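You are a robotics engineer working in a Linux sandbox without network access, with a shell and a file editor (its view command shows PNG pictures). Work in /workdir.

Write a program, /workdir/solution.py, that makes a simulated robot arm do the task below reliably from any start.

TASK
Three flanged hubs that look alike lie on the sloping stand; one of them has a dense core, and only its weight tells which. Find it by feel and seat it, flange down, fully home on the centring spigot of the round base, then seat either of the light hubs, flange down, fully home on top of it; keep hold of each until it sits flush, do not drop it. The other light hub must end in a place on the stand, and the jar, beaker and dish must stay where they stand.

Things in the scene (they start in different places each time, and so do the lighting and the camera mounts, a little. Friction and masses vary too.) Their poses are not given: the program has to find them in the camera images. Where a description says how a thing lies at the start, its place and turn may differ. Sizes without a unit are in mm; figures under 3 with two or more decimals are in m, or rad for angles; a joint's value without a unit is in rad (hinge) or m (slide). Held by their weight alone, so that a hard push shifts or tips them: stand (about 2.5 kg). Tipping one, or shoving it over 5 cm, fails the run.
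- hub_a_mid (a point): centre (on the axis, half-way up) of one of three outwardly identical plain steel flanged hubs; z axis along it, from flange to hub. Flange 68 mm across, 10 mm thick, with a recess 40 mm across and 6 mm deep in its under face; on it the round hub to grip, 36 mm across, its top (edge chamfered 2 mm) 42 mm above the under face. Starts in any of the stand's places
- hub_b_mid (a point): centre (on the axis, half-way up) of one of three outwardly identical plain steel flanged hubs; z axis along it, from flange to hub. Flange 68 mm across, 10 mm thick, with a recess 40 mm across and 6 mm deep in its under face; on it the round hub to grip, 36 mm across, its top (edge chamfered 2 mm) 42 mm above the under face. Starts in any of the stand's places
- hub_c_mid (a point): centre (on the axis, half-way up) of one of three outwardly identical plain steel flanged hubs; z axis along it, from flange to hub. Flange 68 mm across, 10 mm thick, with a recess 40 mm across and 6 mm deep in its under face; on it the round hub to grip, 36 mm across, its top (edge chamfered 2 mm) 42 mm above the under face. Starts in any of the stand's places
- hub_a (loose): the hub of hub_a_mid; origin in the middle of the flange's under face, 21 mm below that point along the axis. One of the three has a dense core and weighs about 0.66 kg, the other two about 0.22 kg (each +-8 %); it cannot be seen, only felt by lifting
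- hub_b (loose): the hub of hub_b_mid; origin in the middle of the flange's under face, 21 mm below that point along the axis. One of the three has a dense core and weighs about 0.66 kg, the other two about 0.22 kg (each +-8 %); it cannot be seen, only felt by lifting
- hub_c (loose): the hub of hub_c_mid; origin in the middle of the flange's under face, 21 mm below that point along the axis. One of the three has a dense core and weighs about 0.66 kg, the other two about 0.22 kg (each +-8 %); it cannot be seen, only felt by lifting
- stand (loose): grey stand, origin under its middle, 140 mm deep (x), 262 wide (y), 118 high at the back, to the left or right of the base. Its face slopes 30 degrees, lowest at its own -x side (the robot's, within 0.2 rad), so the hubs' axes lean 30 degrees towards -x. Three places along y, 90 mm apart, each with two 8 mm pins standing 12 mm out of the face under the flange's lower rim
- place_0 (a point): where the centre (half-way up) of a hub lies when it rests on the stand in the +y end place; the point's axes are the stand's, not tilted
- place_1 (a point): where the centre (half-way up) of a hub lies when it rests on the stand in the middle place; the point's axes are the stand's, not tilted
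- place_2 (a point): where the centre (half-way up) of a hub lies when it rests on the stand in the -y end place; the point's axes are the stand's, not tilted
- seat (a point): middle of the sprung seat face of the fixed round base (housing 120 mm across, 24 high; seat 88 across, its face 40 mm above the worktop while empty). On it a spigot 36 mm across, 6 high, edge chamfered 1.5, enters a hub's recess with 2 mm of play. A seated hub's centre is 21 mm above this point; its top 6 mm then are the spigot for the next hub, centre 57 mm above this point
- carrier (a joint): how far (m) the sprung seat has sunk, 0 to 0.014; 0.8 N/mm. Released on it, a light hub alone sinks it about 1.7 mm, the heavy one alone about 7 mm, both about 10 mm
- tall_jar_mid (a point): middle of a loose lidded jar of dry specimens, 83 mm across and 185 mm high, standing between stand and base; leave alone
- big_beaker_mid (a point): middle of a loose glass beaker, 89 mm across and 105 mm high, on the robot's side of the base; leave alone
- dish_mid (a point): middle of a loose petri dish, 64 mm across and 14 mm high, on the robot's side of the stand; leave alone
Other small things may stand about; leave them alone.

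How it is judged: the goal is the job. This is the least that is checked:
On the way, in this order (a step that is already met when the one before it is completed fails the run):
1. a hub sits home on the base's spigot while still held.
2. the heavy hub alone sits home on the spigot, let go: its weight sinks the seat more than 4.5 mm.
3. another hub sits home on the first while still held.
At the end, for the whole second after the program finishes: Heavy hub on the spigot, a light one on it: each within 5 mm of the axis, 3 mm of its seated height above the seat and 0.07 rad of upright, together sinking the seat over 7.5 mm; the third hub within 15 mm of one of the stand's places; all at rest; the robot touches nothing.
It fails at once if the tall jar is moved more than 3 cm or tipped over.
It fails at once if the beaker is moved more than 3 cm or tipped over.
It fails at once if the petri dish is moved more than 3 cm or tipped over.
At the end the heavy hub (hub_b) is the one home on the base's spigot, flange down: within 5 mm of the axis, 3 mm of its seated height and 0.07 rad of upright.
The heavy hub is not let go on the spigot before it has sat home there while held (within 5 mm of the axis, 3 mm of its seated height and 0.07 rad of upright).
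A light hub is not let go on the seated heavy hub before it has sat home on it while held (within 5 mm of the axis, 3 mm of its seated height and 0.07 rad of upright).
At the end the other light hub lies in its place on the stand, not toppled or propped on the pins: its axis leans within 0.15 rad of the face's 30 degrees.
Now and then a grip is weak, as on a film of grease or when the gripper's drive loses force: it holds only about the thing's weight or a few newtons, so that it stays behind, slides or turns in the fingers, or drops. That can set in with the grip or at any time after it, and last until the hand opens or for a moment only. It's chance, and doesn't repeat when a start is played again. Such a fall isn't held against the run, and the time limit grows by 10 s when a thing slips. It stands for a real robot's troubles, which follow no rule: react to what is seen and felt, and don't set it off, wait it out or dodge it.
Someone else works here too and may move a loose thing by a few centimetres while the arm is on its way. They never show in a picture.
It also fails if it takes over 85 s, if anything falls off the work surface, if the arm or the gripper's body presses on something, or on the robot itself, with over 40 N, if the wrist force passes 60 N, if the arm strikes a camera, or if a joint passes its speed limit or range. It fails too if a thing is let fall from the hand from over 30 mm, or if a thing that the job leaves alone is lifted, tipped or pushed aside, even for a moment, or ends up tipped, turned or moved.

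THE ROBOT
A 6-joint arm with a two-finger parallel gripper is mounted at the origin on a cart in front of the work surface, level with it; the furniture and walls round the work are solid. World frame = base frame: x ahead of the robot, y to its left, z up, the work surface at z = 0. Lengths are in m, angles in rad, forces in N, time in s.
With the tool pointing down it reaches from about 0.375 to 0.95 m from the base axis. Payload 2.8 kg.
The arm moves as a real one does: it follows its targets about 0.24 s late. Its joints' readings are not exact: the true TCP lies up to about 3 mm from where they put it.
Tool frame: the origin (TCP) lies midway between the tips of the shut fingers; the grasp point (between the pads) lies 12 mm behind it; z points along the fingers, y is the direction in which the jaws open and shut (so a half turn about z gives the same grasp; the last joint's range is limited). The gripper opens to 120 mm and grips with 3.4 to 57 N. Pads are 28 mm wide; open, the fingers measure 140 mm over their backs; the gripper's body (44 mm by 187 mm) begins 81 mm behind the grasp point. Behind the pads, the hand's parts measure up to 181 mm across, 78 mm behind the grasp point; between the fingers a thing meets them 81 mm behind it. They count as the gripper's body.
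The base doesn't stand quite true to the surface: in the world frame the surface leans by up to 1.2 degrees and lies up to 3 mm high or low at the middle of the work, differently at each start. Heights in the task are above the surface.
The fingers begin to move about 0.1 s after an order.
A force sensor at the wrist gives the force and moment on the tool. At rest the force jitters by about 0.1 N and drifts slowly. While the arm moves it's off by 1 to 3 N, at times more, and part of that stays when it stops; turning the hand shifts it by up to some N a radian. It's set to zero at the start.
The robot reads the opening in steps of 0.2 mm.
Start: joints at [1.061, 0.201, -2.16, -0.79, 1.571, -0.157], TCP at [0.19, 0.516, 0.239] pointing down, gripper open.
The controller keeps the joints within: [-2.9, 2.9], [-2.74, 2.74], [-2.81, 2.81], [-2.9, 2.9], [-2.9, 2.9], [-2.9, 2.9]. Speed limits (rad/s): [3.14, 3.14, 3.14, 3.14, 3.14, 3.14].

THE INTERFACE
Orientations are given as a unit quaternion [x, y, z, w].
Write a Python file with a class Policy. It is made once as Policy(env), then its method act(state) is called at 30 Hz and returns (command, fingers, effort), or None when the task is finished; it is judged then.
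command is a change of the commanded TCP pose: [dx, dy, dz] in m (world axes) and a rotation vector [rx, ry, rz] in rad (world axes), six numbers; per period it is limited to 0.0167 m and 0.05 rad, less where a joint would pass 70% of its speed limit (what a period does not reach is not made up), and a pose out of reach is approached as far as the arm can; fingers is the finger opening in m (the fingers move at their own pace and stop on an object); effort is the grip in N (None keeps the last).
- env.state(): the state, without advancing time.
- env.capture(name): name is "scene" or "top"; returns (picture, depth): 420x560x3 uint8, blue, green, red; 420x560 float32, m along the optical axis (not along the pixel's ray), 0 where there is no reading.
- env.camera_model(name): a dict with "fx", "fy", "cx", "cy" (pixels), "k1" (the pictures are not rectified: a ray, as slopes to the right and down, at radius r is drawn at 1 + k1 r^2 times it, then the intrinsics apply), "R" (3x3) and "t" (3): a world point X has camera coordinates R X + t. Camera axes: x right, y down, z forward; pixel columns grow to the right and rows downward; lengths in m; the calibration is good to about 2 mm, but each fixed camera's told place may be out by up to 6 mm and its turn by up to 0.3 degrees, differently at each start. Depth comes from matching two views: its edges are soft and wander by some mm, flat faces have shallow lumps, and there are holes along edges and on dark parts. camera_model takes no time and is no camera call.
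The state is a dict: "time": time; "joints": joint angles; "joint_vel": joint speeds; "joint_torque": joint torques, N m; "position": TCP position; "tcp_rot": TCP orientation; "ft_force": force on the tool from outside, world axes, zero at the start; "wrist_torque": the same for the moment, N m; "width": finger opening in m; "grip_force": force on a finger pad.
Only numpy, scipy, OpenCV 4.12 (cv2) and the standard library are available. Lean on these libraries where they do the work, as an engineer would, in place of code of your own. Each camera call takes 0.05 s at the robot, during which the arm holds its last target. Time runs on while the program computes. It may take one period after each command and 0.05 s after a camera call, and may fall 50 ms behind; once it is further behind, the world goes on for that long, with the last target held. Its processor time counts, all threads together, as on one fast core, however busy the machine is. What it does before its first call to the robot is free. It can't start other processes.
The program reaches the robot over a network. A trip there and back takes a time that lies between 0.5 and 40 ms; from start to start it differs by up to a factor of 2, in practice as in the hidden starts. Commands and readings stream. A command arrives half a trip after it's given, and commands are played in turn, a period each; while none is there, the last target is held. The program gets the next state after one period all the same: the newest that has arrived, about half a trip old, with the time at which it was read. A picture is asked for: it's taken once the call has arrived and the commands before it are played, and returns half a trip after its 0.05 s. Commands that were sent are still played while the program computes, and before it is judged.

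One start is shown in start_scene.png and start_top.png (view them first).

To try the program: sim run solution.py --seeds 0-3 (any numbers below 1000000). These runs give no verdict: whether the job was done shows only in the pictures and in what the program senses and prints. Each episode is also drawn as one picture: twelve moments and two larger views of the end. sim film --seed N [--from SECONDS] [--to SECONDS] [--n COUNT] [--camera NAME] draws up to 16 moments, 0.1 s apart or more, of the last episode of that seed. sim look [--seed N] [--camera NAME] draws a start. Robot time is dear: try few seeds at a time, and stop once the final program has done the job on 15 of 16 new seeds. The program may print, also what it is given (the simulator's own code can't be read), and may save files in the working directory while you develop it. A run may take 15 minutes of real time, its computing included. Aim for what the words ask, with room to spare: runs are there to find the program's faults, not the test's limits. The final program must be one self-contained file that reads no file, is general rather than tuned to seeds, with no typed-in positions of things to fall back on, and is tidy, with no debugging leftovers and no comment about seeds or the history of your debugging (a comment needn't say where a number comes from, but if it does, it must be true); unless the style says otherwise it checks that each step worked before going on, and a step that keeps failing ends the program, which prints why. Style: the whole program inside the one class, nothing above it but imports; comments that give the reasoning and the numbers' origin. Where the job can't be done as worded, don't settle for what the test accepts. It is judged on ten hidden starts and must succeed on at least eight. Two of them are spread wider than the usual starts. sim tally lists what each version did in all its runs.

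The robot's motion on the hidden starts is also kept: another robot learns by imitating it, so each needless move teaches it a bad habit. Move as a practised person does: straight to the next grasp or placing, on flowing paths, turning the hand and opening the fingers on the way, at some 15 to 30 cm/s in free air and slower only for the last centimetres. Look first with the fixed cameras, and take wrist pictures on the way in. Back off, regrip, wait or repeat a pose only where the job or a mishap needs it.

View /workdir/start_scene.png

View /workdir/start_top.png

```bash
cd /workdir; ls -la; sim --help; sim run --help; sim film --help; sim look --help; nproc; python3 -V
```

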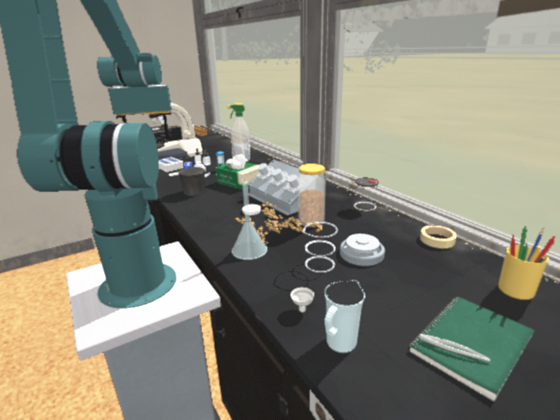

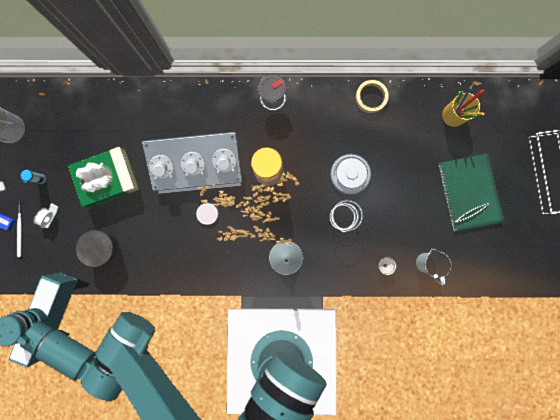

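```text
total 732
drwxr-xr-x  3 agent agent   4096 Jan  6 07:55 .
drwxr-xr-x 23 root  root    4096 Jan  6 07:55 ..
drwxr-xr-x  2 agent agent   4096 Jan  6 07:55 pics
-rw-r--r--  1 agent agent 311661 Jan  1  1970 start_scene.png
-rw-r--r--  1 agent agent 418702 Jan  1  1970 start_top.png
usage: sim [-h] {run,look,film,tally} ...

positional arguments:
  {run,look,film,tally}

options:
  -h, --help            show this help message and exit
usage: sim run [-h] [--seeds SEEDS] [--film] program

positional arguments:
  program

options:
  -h, --help     show this help message and exit
  --seeds SEEDS
  --film
usage: sim film [-h] [--seed SEED] [--from START] [--to STOP] [--n N]
                [--camera CAMERA]

options:
  -h, --help       show this help message and exit
  --seed SEED
  --from START
  --to STOP
  --n N
  --camera CAMERA
usage: sim look [-h] [--seed SEED] [--camera CAMERA]

options:
  -h, --help       show this help message and exit
  --seed SEED
  --camera CAMERA
4
Python 3.13.15
```

```bash
cd /workdir; mkdir -p data; cat > grab.py <<'E'
import numpy as np, pickle, os, time
class Policy:
    def __init__(s, env):
        s.env=env
    def act(s, st):
        d={'st':st}
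        for n in ('top','scene'):
            d[n]=[s.env.capture(n) for _ in range(3)]
            d[n+'_m']=s.env.camera_model(n)
        k=len(os.listdir('/workdir/data'))
        pickle.dump(d,open('/workdir/data/g_%d.pkl'%int(time.time()*1000),'wb'))
        print(st, d['top_m'], d['scene_m'], s.env.state()['time'], [a for a in dir(s.env)])
        return None
E
sim run grab.py --seeds 0-5; ls data pics
```

```text
seed 0: ran (1.84 s)
  peaks (forces smoothed over 0.04 s; joint_speed as a share of its limit): {'wrist_N': 0.14, 'joint_speed': 0.0}
  printed:
    {'time': 0.0, 'joints': array([ 1.0605793 ,  0.20565572, -2.16071404, -0.785634  ,  1.57081567,
           -0.15740726]), 'joint_vel': array([ 1.23672464e-03, -6.91614635e-06, -2.02428626e-03,  1.57578669e-03,
            1.39887886e-04, -2.60530899e-04]), 'joint_torque': array([-9.45093840e-02, -2.34674429e+01,  2.34368129e+01, -3.90627354e+00,
           -1.45280340e-02,  2.37725508e-02]), 'position': array([0.18917695, 0.51460874, 0.23474978]), 'tcp_rot': array([ 0.82021422,  0.57203491, -0.00447574,  0.00216004]), 'ft_force': array([0., 0., 0.]), 'wrist_torque': array([-2.98052229e-05, -4.19369008e-04,  2.53680674e-04]), 'grip_force': 0.0, 'width': 0.120098} {'fx': 465.9996656580992, 'fy': 465.9996656580992, 'cx': 277.70678671823833, 'cy': 202.3947662340948, 'k1': -0.006587826809051364, 'R': array([[ 0.00267884, -0.99995145, -0.00948228],
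           [-0.99736655, -0.00198443, -0.0724984 ],
           [ 0.07247607,  0.00965152, -0.99732345]]), 't': array([0.02477537, 0.46095707, 1.36993037])} {'fx': 358.0145017144337, 'fy': 358.0145017144337, 'cx': 281.45885556011245, 'cy': 212.5326509409158, 'k1': 0.00294363539991553, 'R': array([[ 0.84393948, -0.53520309, -0.03638415],
           [-0.23460783, -0.30724648, -0.92225743],
           [ 0.48241612,  0.78686546, -0.38486027]]), 't': array([-0.36308477,  0.1816272 ,  0.86569096])} 0.525 ['Unreachable', '__class__', '__delattr__', '__dict__', '__dir__', '__doc__', '__eq__', '__format__', '__ge__', '__getattribute__', '__getstate__', '__gt__', '__hash__', '__init__', '__init_subclass__', '__le__', '__lt__', '__module__', '__ne__', '__new__', '__reduce__', '__reduce_ex__', '__repr__', '__setattr__', '__sizeof__', '__str__', '__subclasshook__', '__weakref__', 'camera_model', 'capture', 'state']
seed 1: ran (1.78 s)
  peaks (forces smoothed over 0.04 s; joint_speed as a share of its limit): {'wrist_N': 0.04, 'joint_speed': 0.0}
  printed:
    {'time': 0.0, 'joints': array([ 1.06073708,  0.20076864, -2.16064298, -0.78566508,  1.57090341,
           -0.15739831]), 'joint_vel': array([-9.09875058e-04, -3.32601548e-04, -1.33158307e-05, -3.53375981e-04,
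            1.14835320e-03,  1.27502661e-03]), 'joint_torque': array([ -0.36874364, -40.58516169,  23.80173076,  -3.91792288,
             0.04422964,   0.05569728]), 'position': array([0.18932227, 0.51508662, 0.23743579]), 'tcp_rot': array([ 0.82017931,  0.57210119, -0.00225026,  0.00103213]), 'ft_force': array([0., 0., 0.]), 'wrist_torque': array([0.00486073, 0.0032403 , 0.00183157]), 'grip_force': 0.0, 'width': 0.120098} {'fx': 465.9996656580992, 'fy': 465.9996656580992, 'cx': 277.70678671823833, 'cy': 202.3947662340948, 'k1': -0.006587826809051364, 'R': array([[-0.01919144, -0.99979071,  0.00708681],
           [-0.99931301,  0.01895654, -0.03184591],
           [ 0.0317049 , -0.00769311, -0.99946767]]), 't': array([0.01635018, 0.4265151 , 1.38096918])} {'fx': 358.0145017144337, 'fy': 358.0145017144337, 'cx': 281.45885556011245, 'cy': 212.5326509409158, 'k1': 0.00294363539991553, 'R': array([[ 0.84324794, -0.5372769 , -0.01632313],
           [-0.22987711, -0.33300578, -0.91447453],
           [ 0.48589035,  0.77488108, -0.4043141 ]]), 't': array([-0.38169345,  0.18716455,  0.84212218])} 0.4667 ['Unreachable', '__class__', '__delattr__', '__dict__', '__dir__', '__doc__', '__eq__', '__format__', '__ge__', '__getattribute__', '__getstate__', '__gt__', '__hash__', '__init__', '__init_subclass__', '__le__', '__lt__', '__module__', '__ne__', '__new__', '__reduce__', '__reduce_ex__', '__repr__', '__setattr__', '__sizeof__', '__str__', '__subclasshook__', '__weakref__', 'camera_model', 'capture', 'state']
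seed 2: ran (1.84 s)
  peaks (forces smoothed over 0.04 s; joint_speed as a share of its limit): {'wrist_N': 1.08, 'joint_speed': 0.01}
  printed:
    {'time': 0.0, 'joints': array([ 1.06058846,  0.20581033, -2.16705282, -0.78549573,  1.57083657,
           -0.15739497]), 'joint_vel': array([-0.00187509,  0.01423135, -0.02150256,  0.01869964,  0.00054895,
           -0.00101737]), 'joint_torque': array([ 1.00645863e-02, -2.36214300e+01,  1.49624361e+01, -3.84973091e+00,
           -1.47291659e-02, -4.36663287e-02]), 'position': array([0.18757439, 0.51176557, 0.23176029]), 'tcp_rot': array([ 0.82019715,  0.57202096, -0.00746362,  0.00359769]), 'ft_force': array([0., 0., 0.]), 'wrist_torque': array([-7.46176477e-05,  7.06157186e-04,  5.32508510e-04]), 'grip_force': 0.0, 'width': 0.120098} {'fx': 465.9996656580992, 'fy': 465.9996656580992, 'cx': 277.70678671823833, 'cy': 202.3947662340948, 'k1': -0.006587826809051364, 'R': array([[-0.02936177, -0.99939075, -0.01886852],
           [-0.99684899,  0.03066825, -0.07315428],
           [ 0.07368837,  0.01666113, -0.99714213]]), 't': array([0.02693479, 0.44408918, 1.39137573])} {'fx': 358.0145017144337, 'fy': 358.0145017144337, 'cx': 281.45885556011245, 'cy': 212.5326509409158, 'k1': 0.00294363539991553, 'R': array([[ 8.47177682e-01, -5.31309591e-01, -3.06787532e-04],
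           [-2.07492130e-01, -3.30316298e-01, -9.20781277e-01],
           [ 4.89118586e-01,  7.80129003e-01, -3.90079154e-01]]), 't': array([-0.37258432,  0.16287511,  0.86811334])} 0.525 ['Unreachable', '__class__', '__delattr__', '__dict__', '__dir__', '__doc__', '__eq__', '__format__', '__ge__', '__getattribute__', '__getstate__', '__gt__', '__hash__', '__init__', '__init_subclass__', '__le__', '__lt__', '__module__', '__ne__', '__new__', '__reduce__', '__reduce_ex__', '__repr__', '__setattr__', '__sizeof__', '__str__', '__subclasshook__', '__weakref__', 'camera_model', 'capture', 'state']
seed 3: ran (1.84 s)
  peaks (forces smoothed over 0.04 s; joint_speed as a share of its limit): {'wrist_N': 1.09, 'joint_speed': 0.01}
  printed:
    {'time': 0.0, 'joints': array([ 1.06045599,  0.20581379, -2.16704188, -0.78550172,  1.57075424,
           -0.15740005]), 'joint_vel': array([-0.00207027,  0.01543218, -0.0220561 ,  0.01930718, -0.00013979,
           -0.00070409]), 'joint_torque': array([ 4.53179407e-01, -2.37272904e+01,  1.49179857e+01, -3.77834602e+00,
            4.09213917e-02, -8.63742399e-03]), 'position': array([0.18766269, 0.51173689, 0.23176455]), 'tcp_rot': array([ 0.82023344,  0.57196903, -0.00743985,  0.00363128]), 'ft_force': array([0., 0., 0.]), 'wrist_torque': array([-0.00382658,  0.00059935,  0.0029171 ]), 'grip_force': 0.0, 'width': 0.120098} {'fx': 465.9996656580992, 'fy': 465.9996656580992, 'cx': 277.70678671823833, 'cy': 202.3947662340948, 'k1': -0.006587826809051364, 'R': array([[-0.01238829, -0.99988104, -0.00918902],
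           [-0.99704047,  0.01304936, -0.07576294],
           [ 0.07587384,  0.00822325, -0.99708352]]), 't': array([0.01836741, 0.43910302, 1.38265383])} {'fx': 358.0145017144337, 'fy': 358.0145017144337, 'cx': 281.45885556011245, 'cy': 212.5326509409158, 'k1': 0.00294363539991553, 'R': array([[ 0.85944904, -0.50976383,  0.0385769 ],
           [-0.16367492, -0.34586867, -0.92389685],
           [ 0.48431174,  0.78772819, -0.38069205]]), 't': array([-0.36622403,  0.16140981,  0.85670684])} 0.525 ['Unreachable', '__class__', '__delattr__', '__dict__', '__dir__', '__doc__', '__eq__', '__format__', '__ge__', '__getattribute__', '__getstate__', '__gt__', '__hash__', '__init__', '__init_subclass__', '__le__', '__lt__', '__module__', '__ne__', '__new__', '__reduce__', '__reduce_ex__', '__repr__', '__setattr__', '__sizeof__', '__str__', '__subclasshook__', '__weakref__', 'camera_model', 'capture', 'state']
seed 4: ran (1.81 s)
  peaks (forces smoothed over 0.04 s; joint_speed as a share of its limit): {'wrist_N': 0.14, 'joint_speed': 0.0}
  printed:
    {'time': 0.0, 'joints': array([ 1.06065709,  0.2055681 , -2.16070609, -0.78562925,  1.57083301,
           -0.15739954]), 'joint_vel': array([ 4.80488715e-04,  4.73126103e-04, -1.24540299e-03, -5.25786833e-05,
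            4.33349104e-04,  2.70612453e-04]), 'joint_torque': array([ -0.39597468, -23.20024095,  23.67606897,  -3.89768496,
            -0.07377293,  -0.03295682]), 'position': array([0.18913876, 0.51463526, 0.23479991]), 'tcp_rot': array([ 0.82019439,  0.57206374, -0.00443857,  0.00213261]), 'ft_force': array([0., 0., 0.]), 'wrist_torque': array([ 0.00067881, -0.00126959,  0.00594107]), 'grip_force': 0.0, 'width': 0.120098} {'fx': 465.9996656580992, 'fy': 465.9996656580992, 'cx': 277.70678671823833, 'cy': 202.3947662340948, 'k1': -0.006587826809051364, 'R': array([[-0.03280955, -0.99941064,  0.01009513],
           [-0.99746209,  0.03210365, -0.06355104],
           [ 0.06318949, -0.01215459, -0.99792753]]), 't': array([0.01880738, 0.46512295, 1.3665126 ])} {'fx': 358.0145017144337, 'fy': 358.0145017144337, 'cx': 281.45885556011245, 'cy': 212.5326509409158, 'k1': 0.00294363539991553, 'R': array([[ 0.84457362, -0.53541874, -0.00470886],
           [-0.23515915, -0.36301233, -0.90162199],
           [ 0.48103594,  0.76259348, -0.43249926]]), 't': array([-0.37733913,  0.17879506,  0.85636442])} 0.4917 ['Unreachable', '__class__', '__delattr__', '__dict__', '__dir__', '__doc__', '__eq__', '__format__', '__ge__', '__getattribute__', '__getstate__', '__gt__', '__hash__', '__init__', '__init_subclass__', '__le__', '__lt__', '__module__', '__ne__', '__new__', '__reduce__', '__reduce_ex__', '__repr__', '__setattr__', '__sizeof__', '__str__', '__subclasshook__', '__weakref__', 'camera_model', 'capture', 'state']
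seed 5: ran (1.84 s)
  peaks (forces smoothed over 0.04 s; joint_speed as a share of its limit): {'wrist_N': 0.14, 'joint_speed': 0.0}
  printed:
    {'time': 0.0, 'joints': array([ 1.06058976,  0.20568147, -2.16072163, -0.78565171,  1.5708327 ,
           -0.15740411]), 'joint_vel': array([ 8.02051078e-04,  1.59852432e-03, -1.11975059e-03, -1.53049005e-03,
            1.02371049e-03, -8.15166323e-05]), 'joint_torque': array([ -0.02693502, -23.88313832,  23.28515995,  -3.85533197,
            -0.08246442,   0.02773493]), 'position': array([0.18916703, 0.51461097, 0.23473588]), 'tcp_rot': array([ 0.82021212,  0.57203785, -0.00448647,  0.00215582]), 'ft_force': array([0., 0., 0.]), 'wrist_torque': array([-0.00571763, -0.00201095, -0.00048779]), 'grip_force': 0.0, 'width': 0.120098} {'fx': 465.9996656580992, 'fy': 465.9996656580992, 'cx': 277.70678671823833, 'cy': 202.3947662340948, 'k1': -0.006587826809051364, 'R': array([[-0.01986273, -0.99969277, -0.01482659],
           [-0.99655145,  0.02099094, -0.08027816],
           [ 0.08056472,  0.01318091, -0.99666222]]), 't': array([0.01908921, 0.4496973 , 1.38653617])} {'fx': 358.0145017144337, 'fy': 358.0145017144337, 'cx': 281.45885556011245, 'cy': 212.5326509409158, 'k1': 0.00294363539991553, 'R': array([[ 0.83516783, -0.54950577, -0.0231971 ],
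           [-0.21795947, -0.29195336, -0.93126629],
           [ 0.50496373,  0.78281967, -0.36360004]]), 't': array([-0.37416377,  0.20206668,  0.82820326])} 0.525 ['Unreachable', '__class__', '__delattr__', '__dict__', '__dir__', '__doc__', '__eq__', '__format__', '__ge__', '__getattribute__', '__getstate__', '__gt__', '__hash__', '__init__', '__init_subclass__', '__le__', '__lt__', '__module__', '__ne__', '__new__', '__reduce__', '__reduce_ex__', '__repr__', '__setattr__', '__sizeof__', '__str__', '__subclasshook__', '__weakref__', 'camera_model', 'capture', 'state']
6 run
data:
g_1799222409070.pkl
g_1799222409319.pkl
g_1799222409591.pkl
g_1799222409664.pkl
g_1799222428875.pkl
g_1799222430290.pkl

pics:
```

```bash
cd /workdir; ls -R run pics 2>/dev/null| head -30; cat > v.py <<'E'
import pickle,glob,cv2,numpy as np
fs=sorted(glob.glob('data/g_*'))
ims=[];sc=[]
for f in fs:
    d=pickle.load(open(f,'rb'))
    ims.append(d['top'][0][0]);sc.append(d['scene'][0][0])
cv2.imwrite('a.png',np.vstack([np.hstack(ims[:3]),np.hstack(ims[3:6])]))
cv2.imwrite('b.png',np.vstack([np.hstack(sc[:3]),np.hstack(sc[3:6])]))
E
python3 v.py; python3 -c "import matplotlib; print(1)"
```

View /workdir/a.png

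View /workdir/b.png

```text
pics:
Traceback (most recent call last):
  File "<string>", line 1, in <module>
    import matplotlib; print(1)
    ^^^^^^^^^^^^^^^^^
ModuleNotFoundError: No module named 'matplotlib'
```

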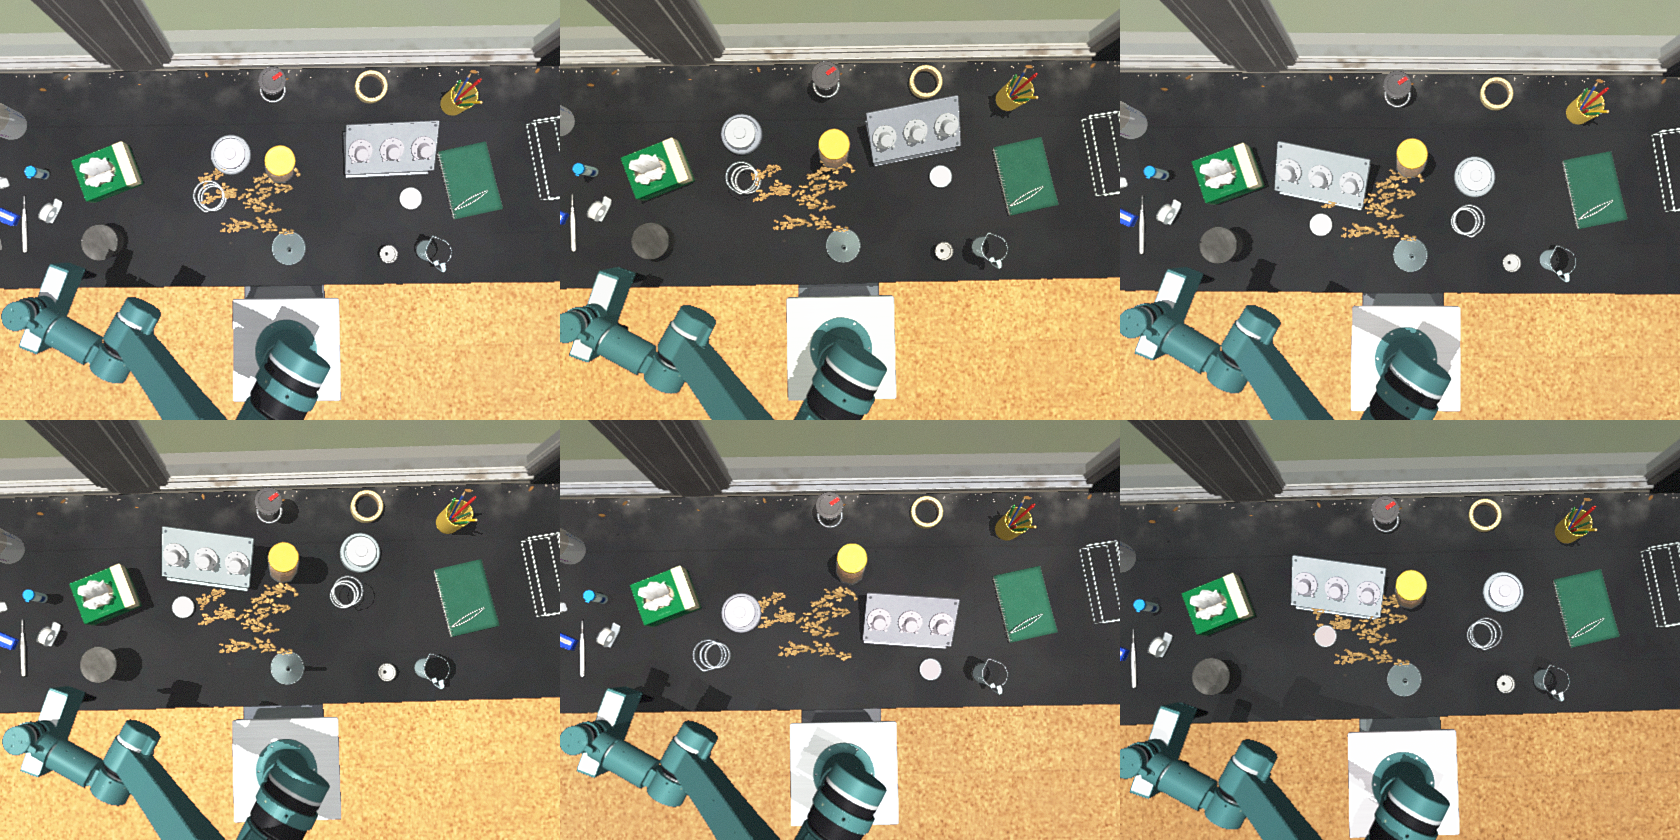

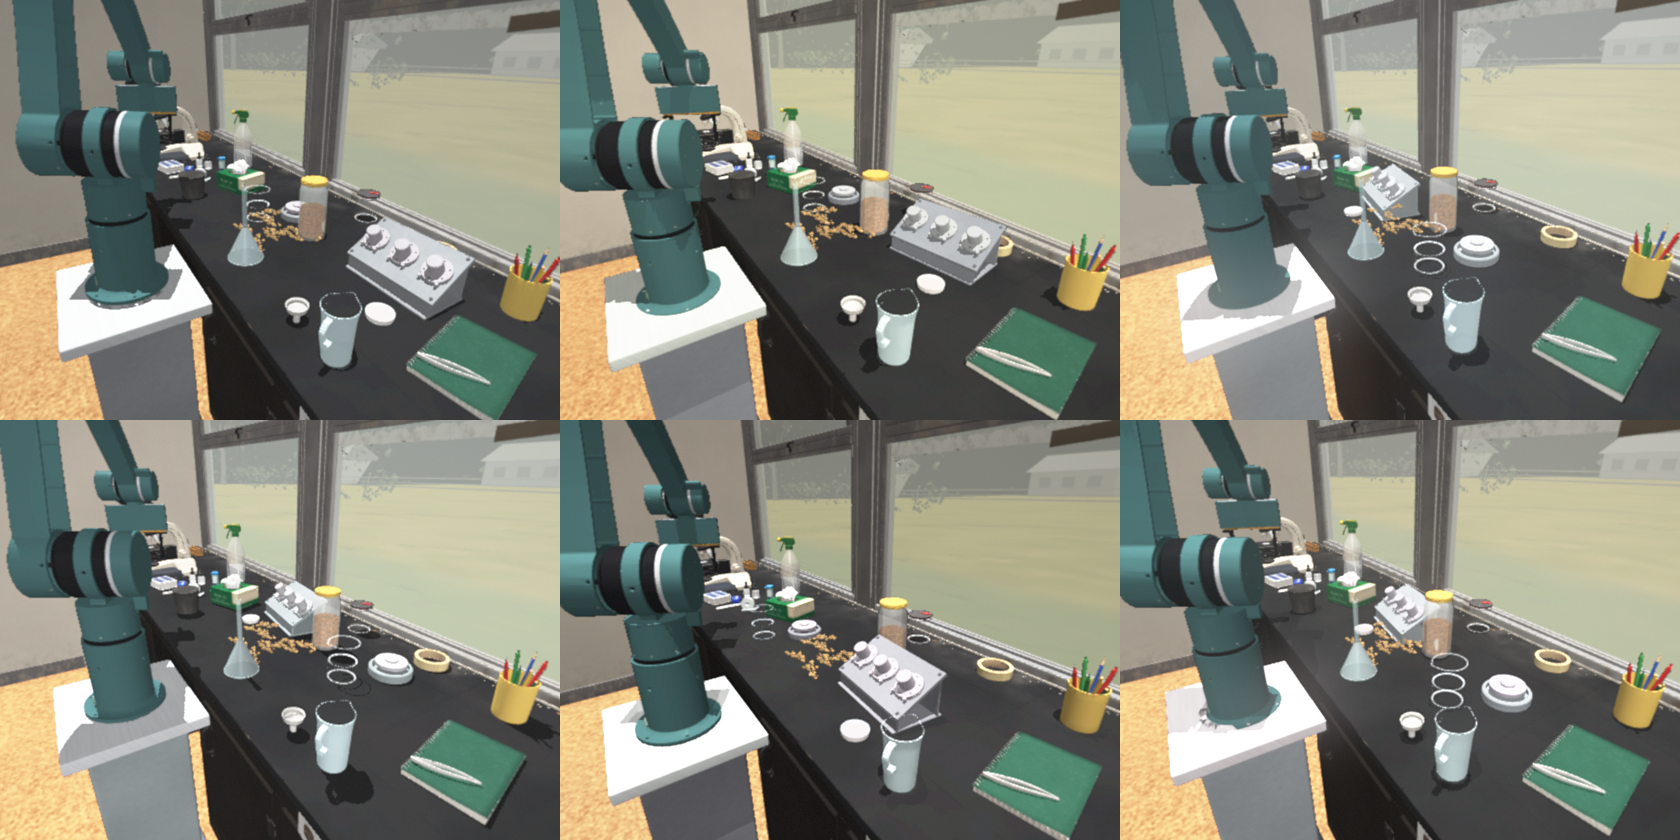

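```bash
cd /workdir; cat > c.py <<'E'
import pickle,glob,cv2,numpy as np
def cloud(dep,m):
    v,u=np.mgrid[:420,:560]
    x=(u-m['cx'])/m['fx'];y=(v-m['cy'])/m['fy']
    xs,ys=x,y
    for _ in range(3):
        s=1+m['k1']*(xs*xs+ys*ys);xs,ys=x/s,y/s
    P=np.stack([xs*dep,ys*dep,dep],-1)
    return (P-m['t'])@m['R']
fs=sorted(glob.glob('data/g_*'))
def load(i): return pickle.load(open(fs[i],'rb'))
E
cat > v.py <<'E'
from c import *
rows=[]
for i in (0,2,4):
    d=load(i)
    im,dep=d['top'][0]
    P=cloud(dep,d['top_m'])
    h=cv2.applyColorMap(np.clip((P[...,2]+.01)/.15*255,0,255).astype('u1'),cv2.COLORMAP_TURBO);h[dep==0]=0
    z=lambda a:cv2.resize(a[100:250,140:450],None,fx=3,fy=3,interpolation=cv2.INTER_NEAREST)
    rows.append(np.hstack([z(im),z(h)]))
    a,b=d['top'][0][1],d['top'][1][1];ok=(a>0)&(b>0);print(np.percentile(abs(a-b)[ok],[50,90,99]), -d['top_m']['R'].T@d['top_m']['t'],-d['scene_m']['R'].T@d['scene_m']['t'])
cv2.imwrite('a.png',np.vstack(rows))
rows=[]
for i in (0,2,4):
    d=load(i)
    im,dep=d['scene'][0]
    P=cloud(dep,d['scene_m'])
    h=cv2.applyColorMap(np.clip((P[...,2]+.01)/.15*255,0,255).astype('u1'),cv2.COLORMAP_TURBO);h[dep==0]=0
    z=lambda a:cv2.resize(a[150:320,190:480],None,fx=3,fy=3,interpolation=cv2.INTER_NEAREST)
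    rows.append(np.hstack([z(im),z(h)]))
cv2.imwrite('b.png',np.vstack(rows))
E
python3 v.py
```

View /workdir/a.png

View /workdir/b.png

```text
[0.00375903 0.01073084 0.02272257] [3.33123759e-01 1.26530682e-03 1.41205786e+00] [-0.07374355 -0.8057133   0.48939529]
[0.00367242 0.01035857 0.02182559] [0.36038963 0.012467   1.39991726] [-0.06859054 -0.81970209  0.48746656]
[0.00375777 0.01062337 0.02185927] [ 0.33681976 -0.00863204  1.41829212] [-0.06168071 -0.7949449   0.48063311]
```

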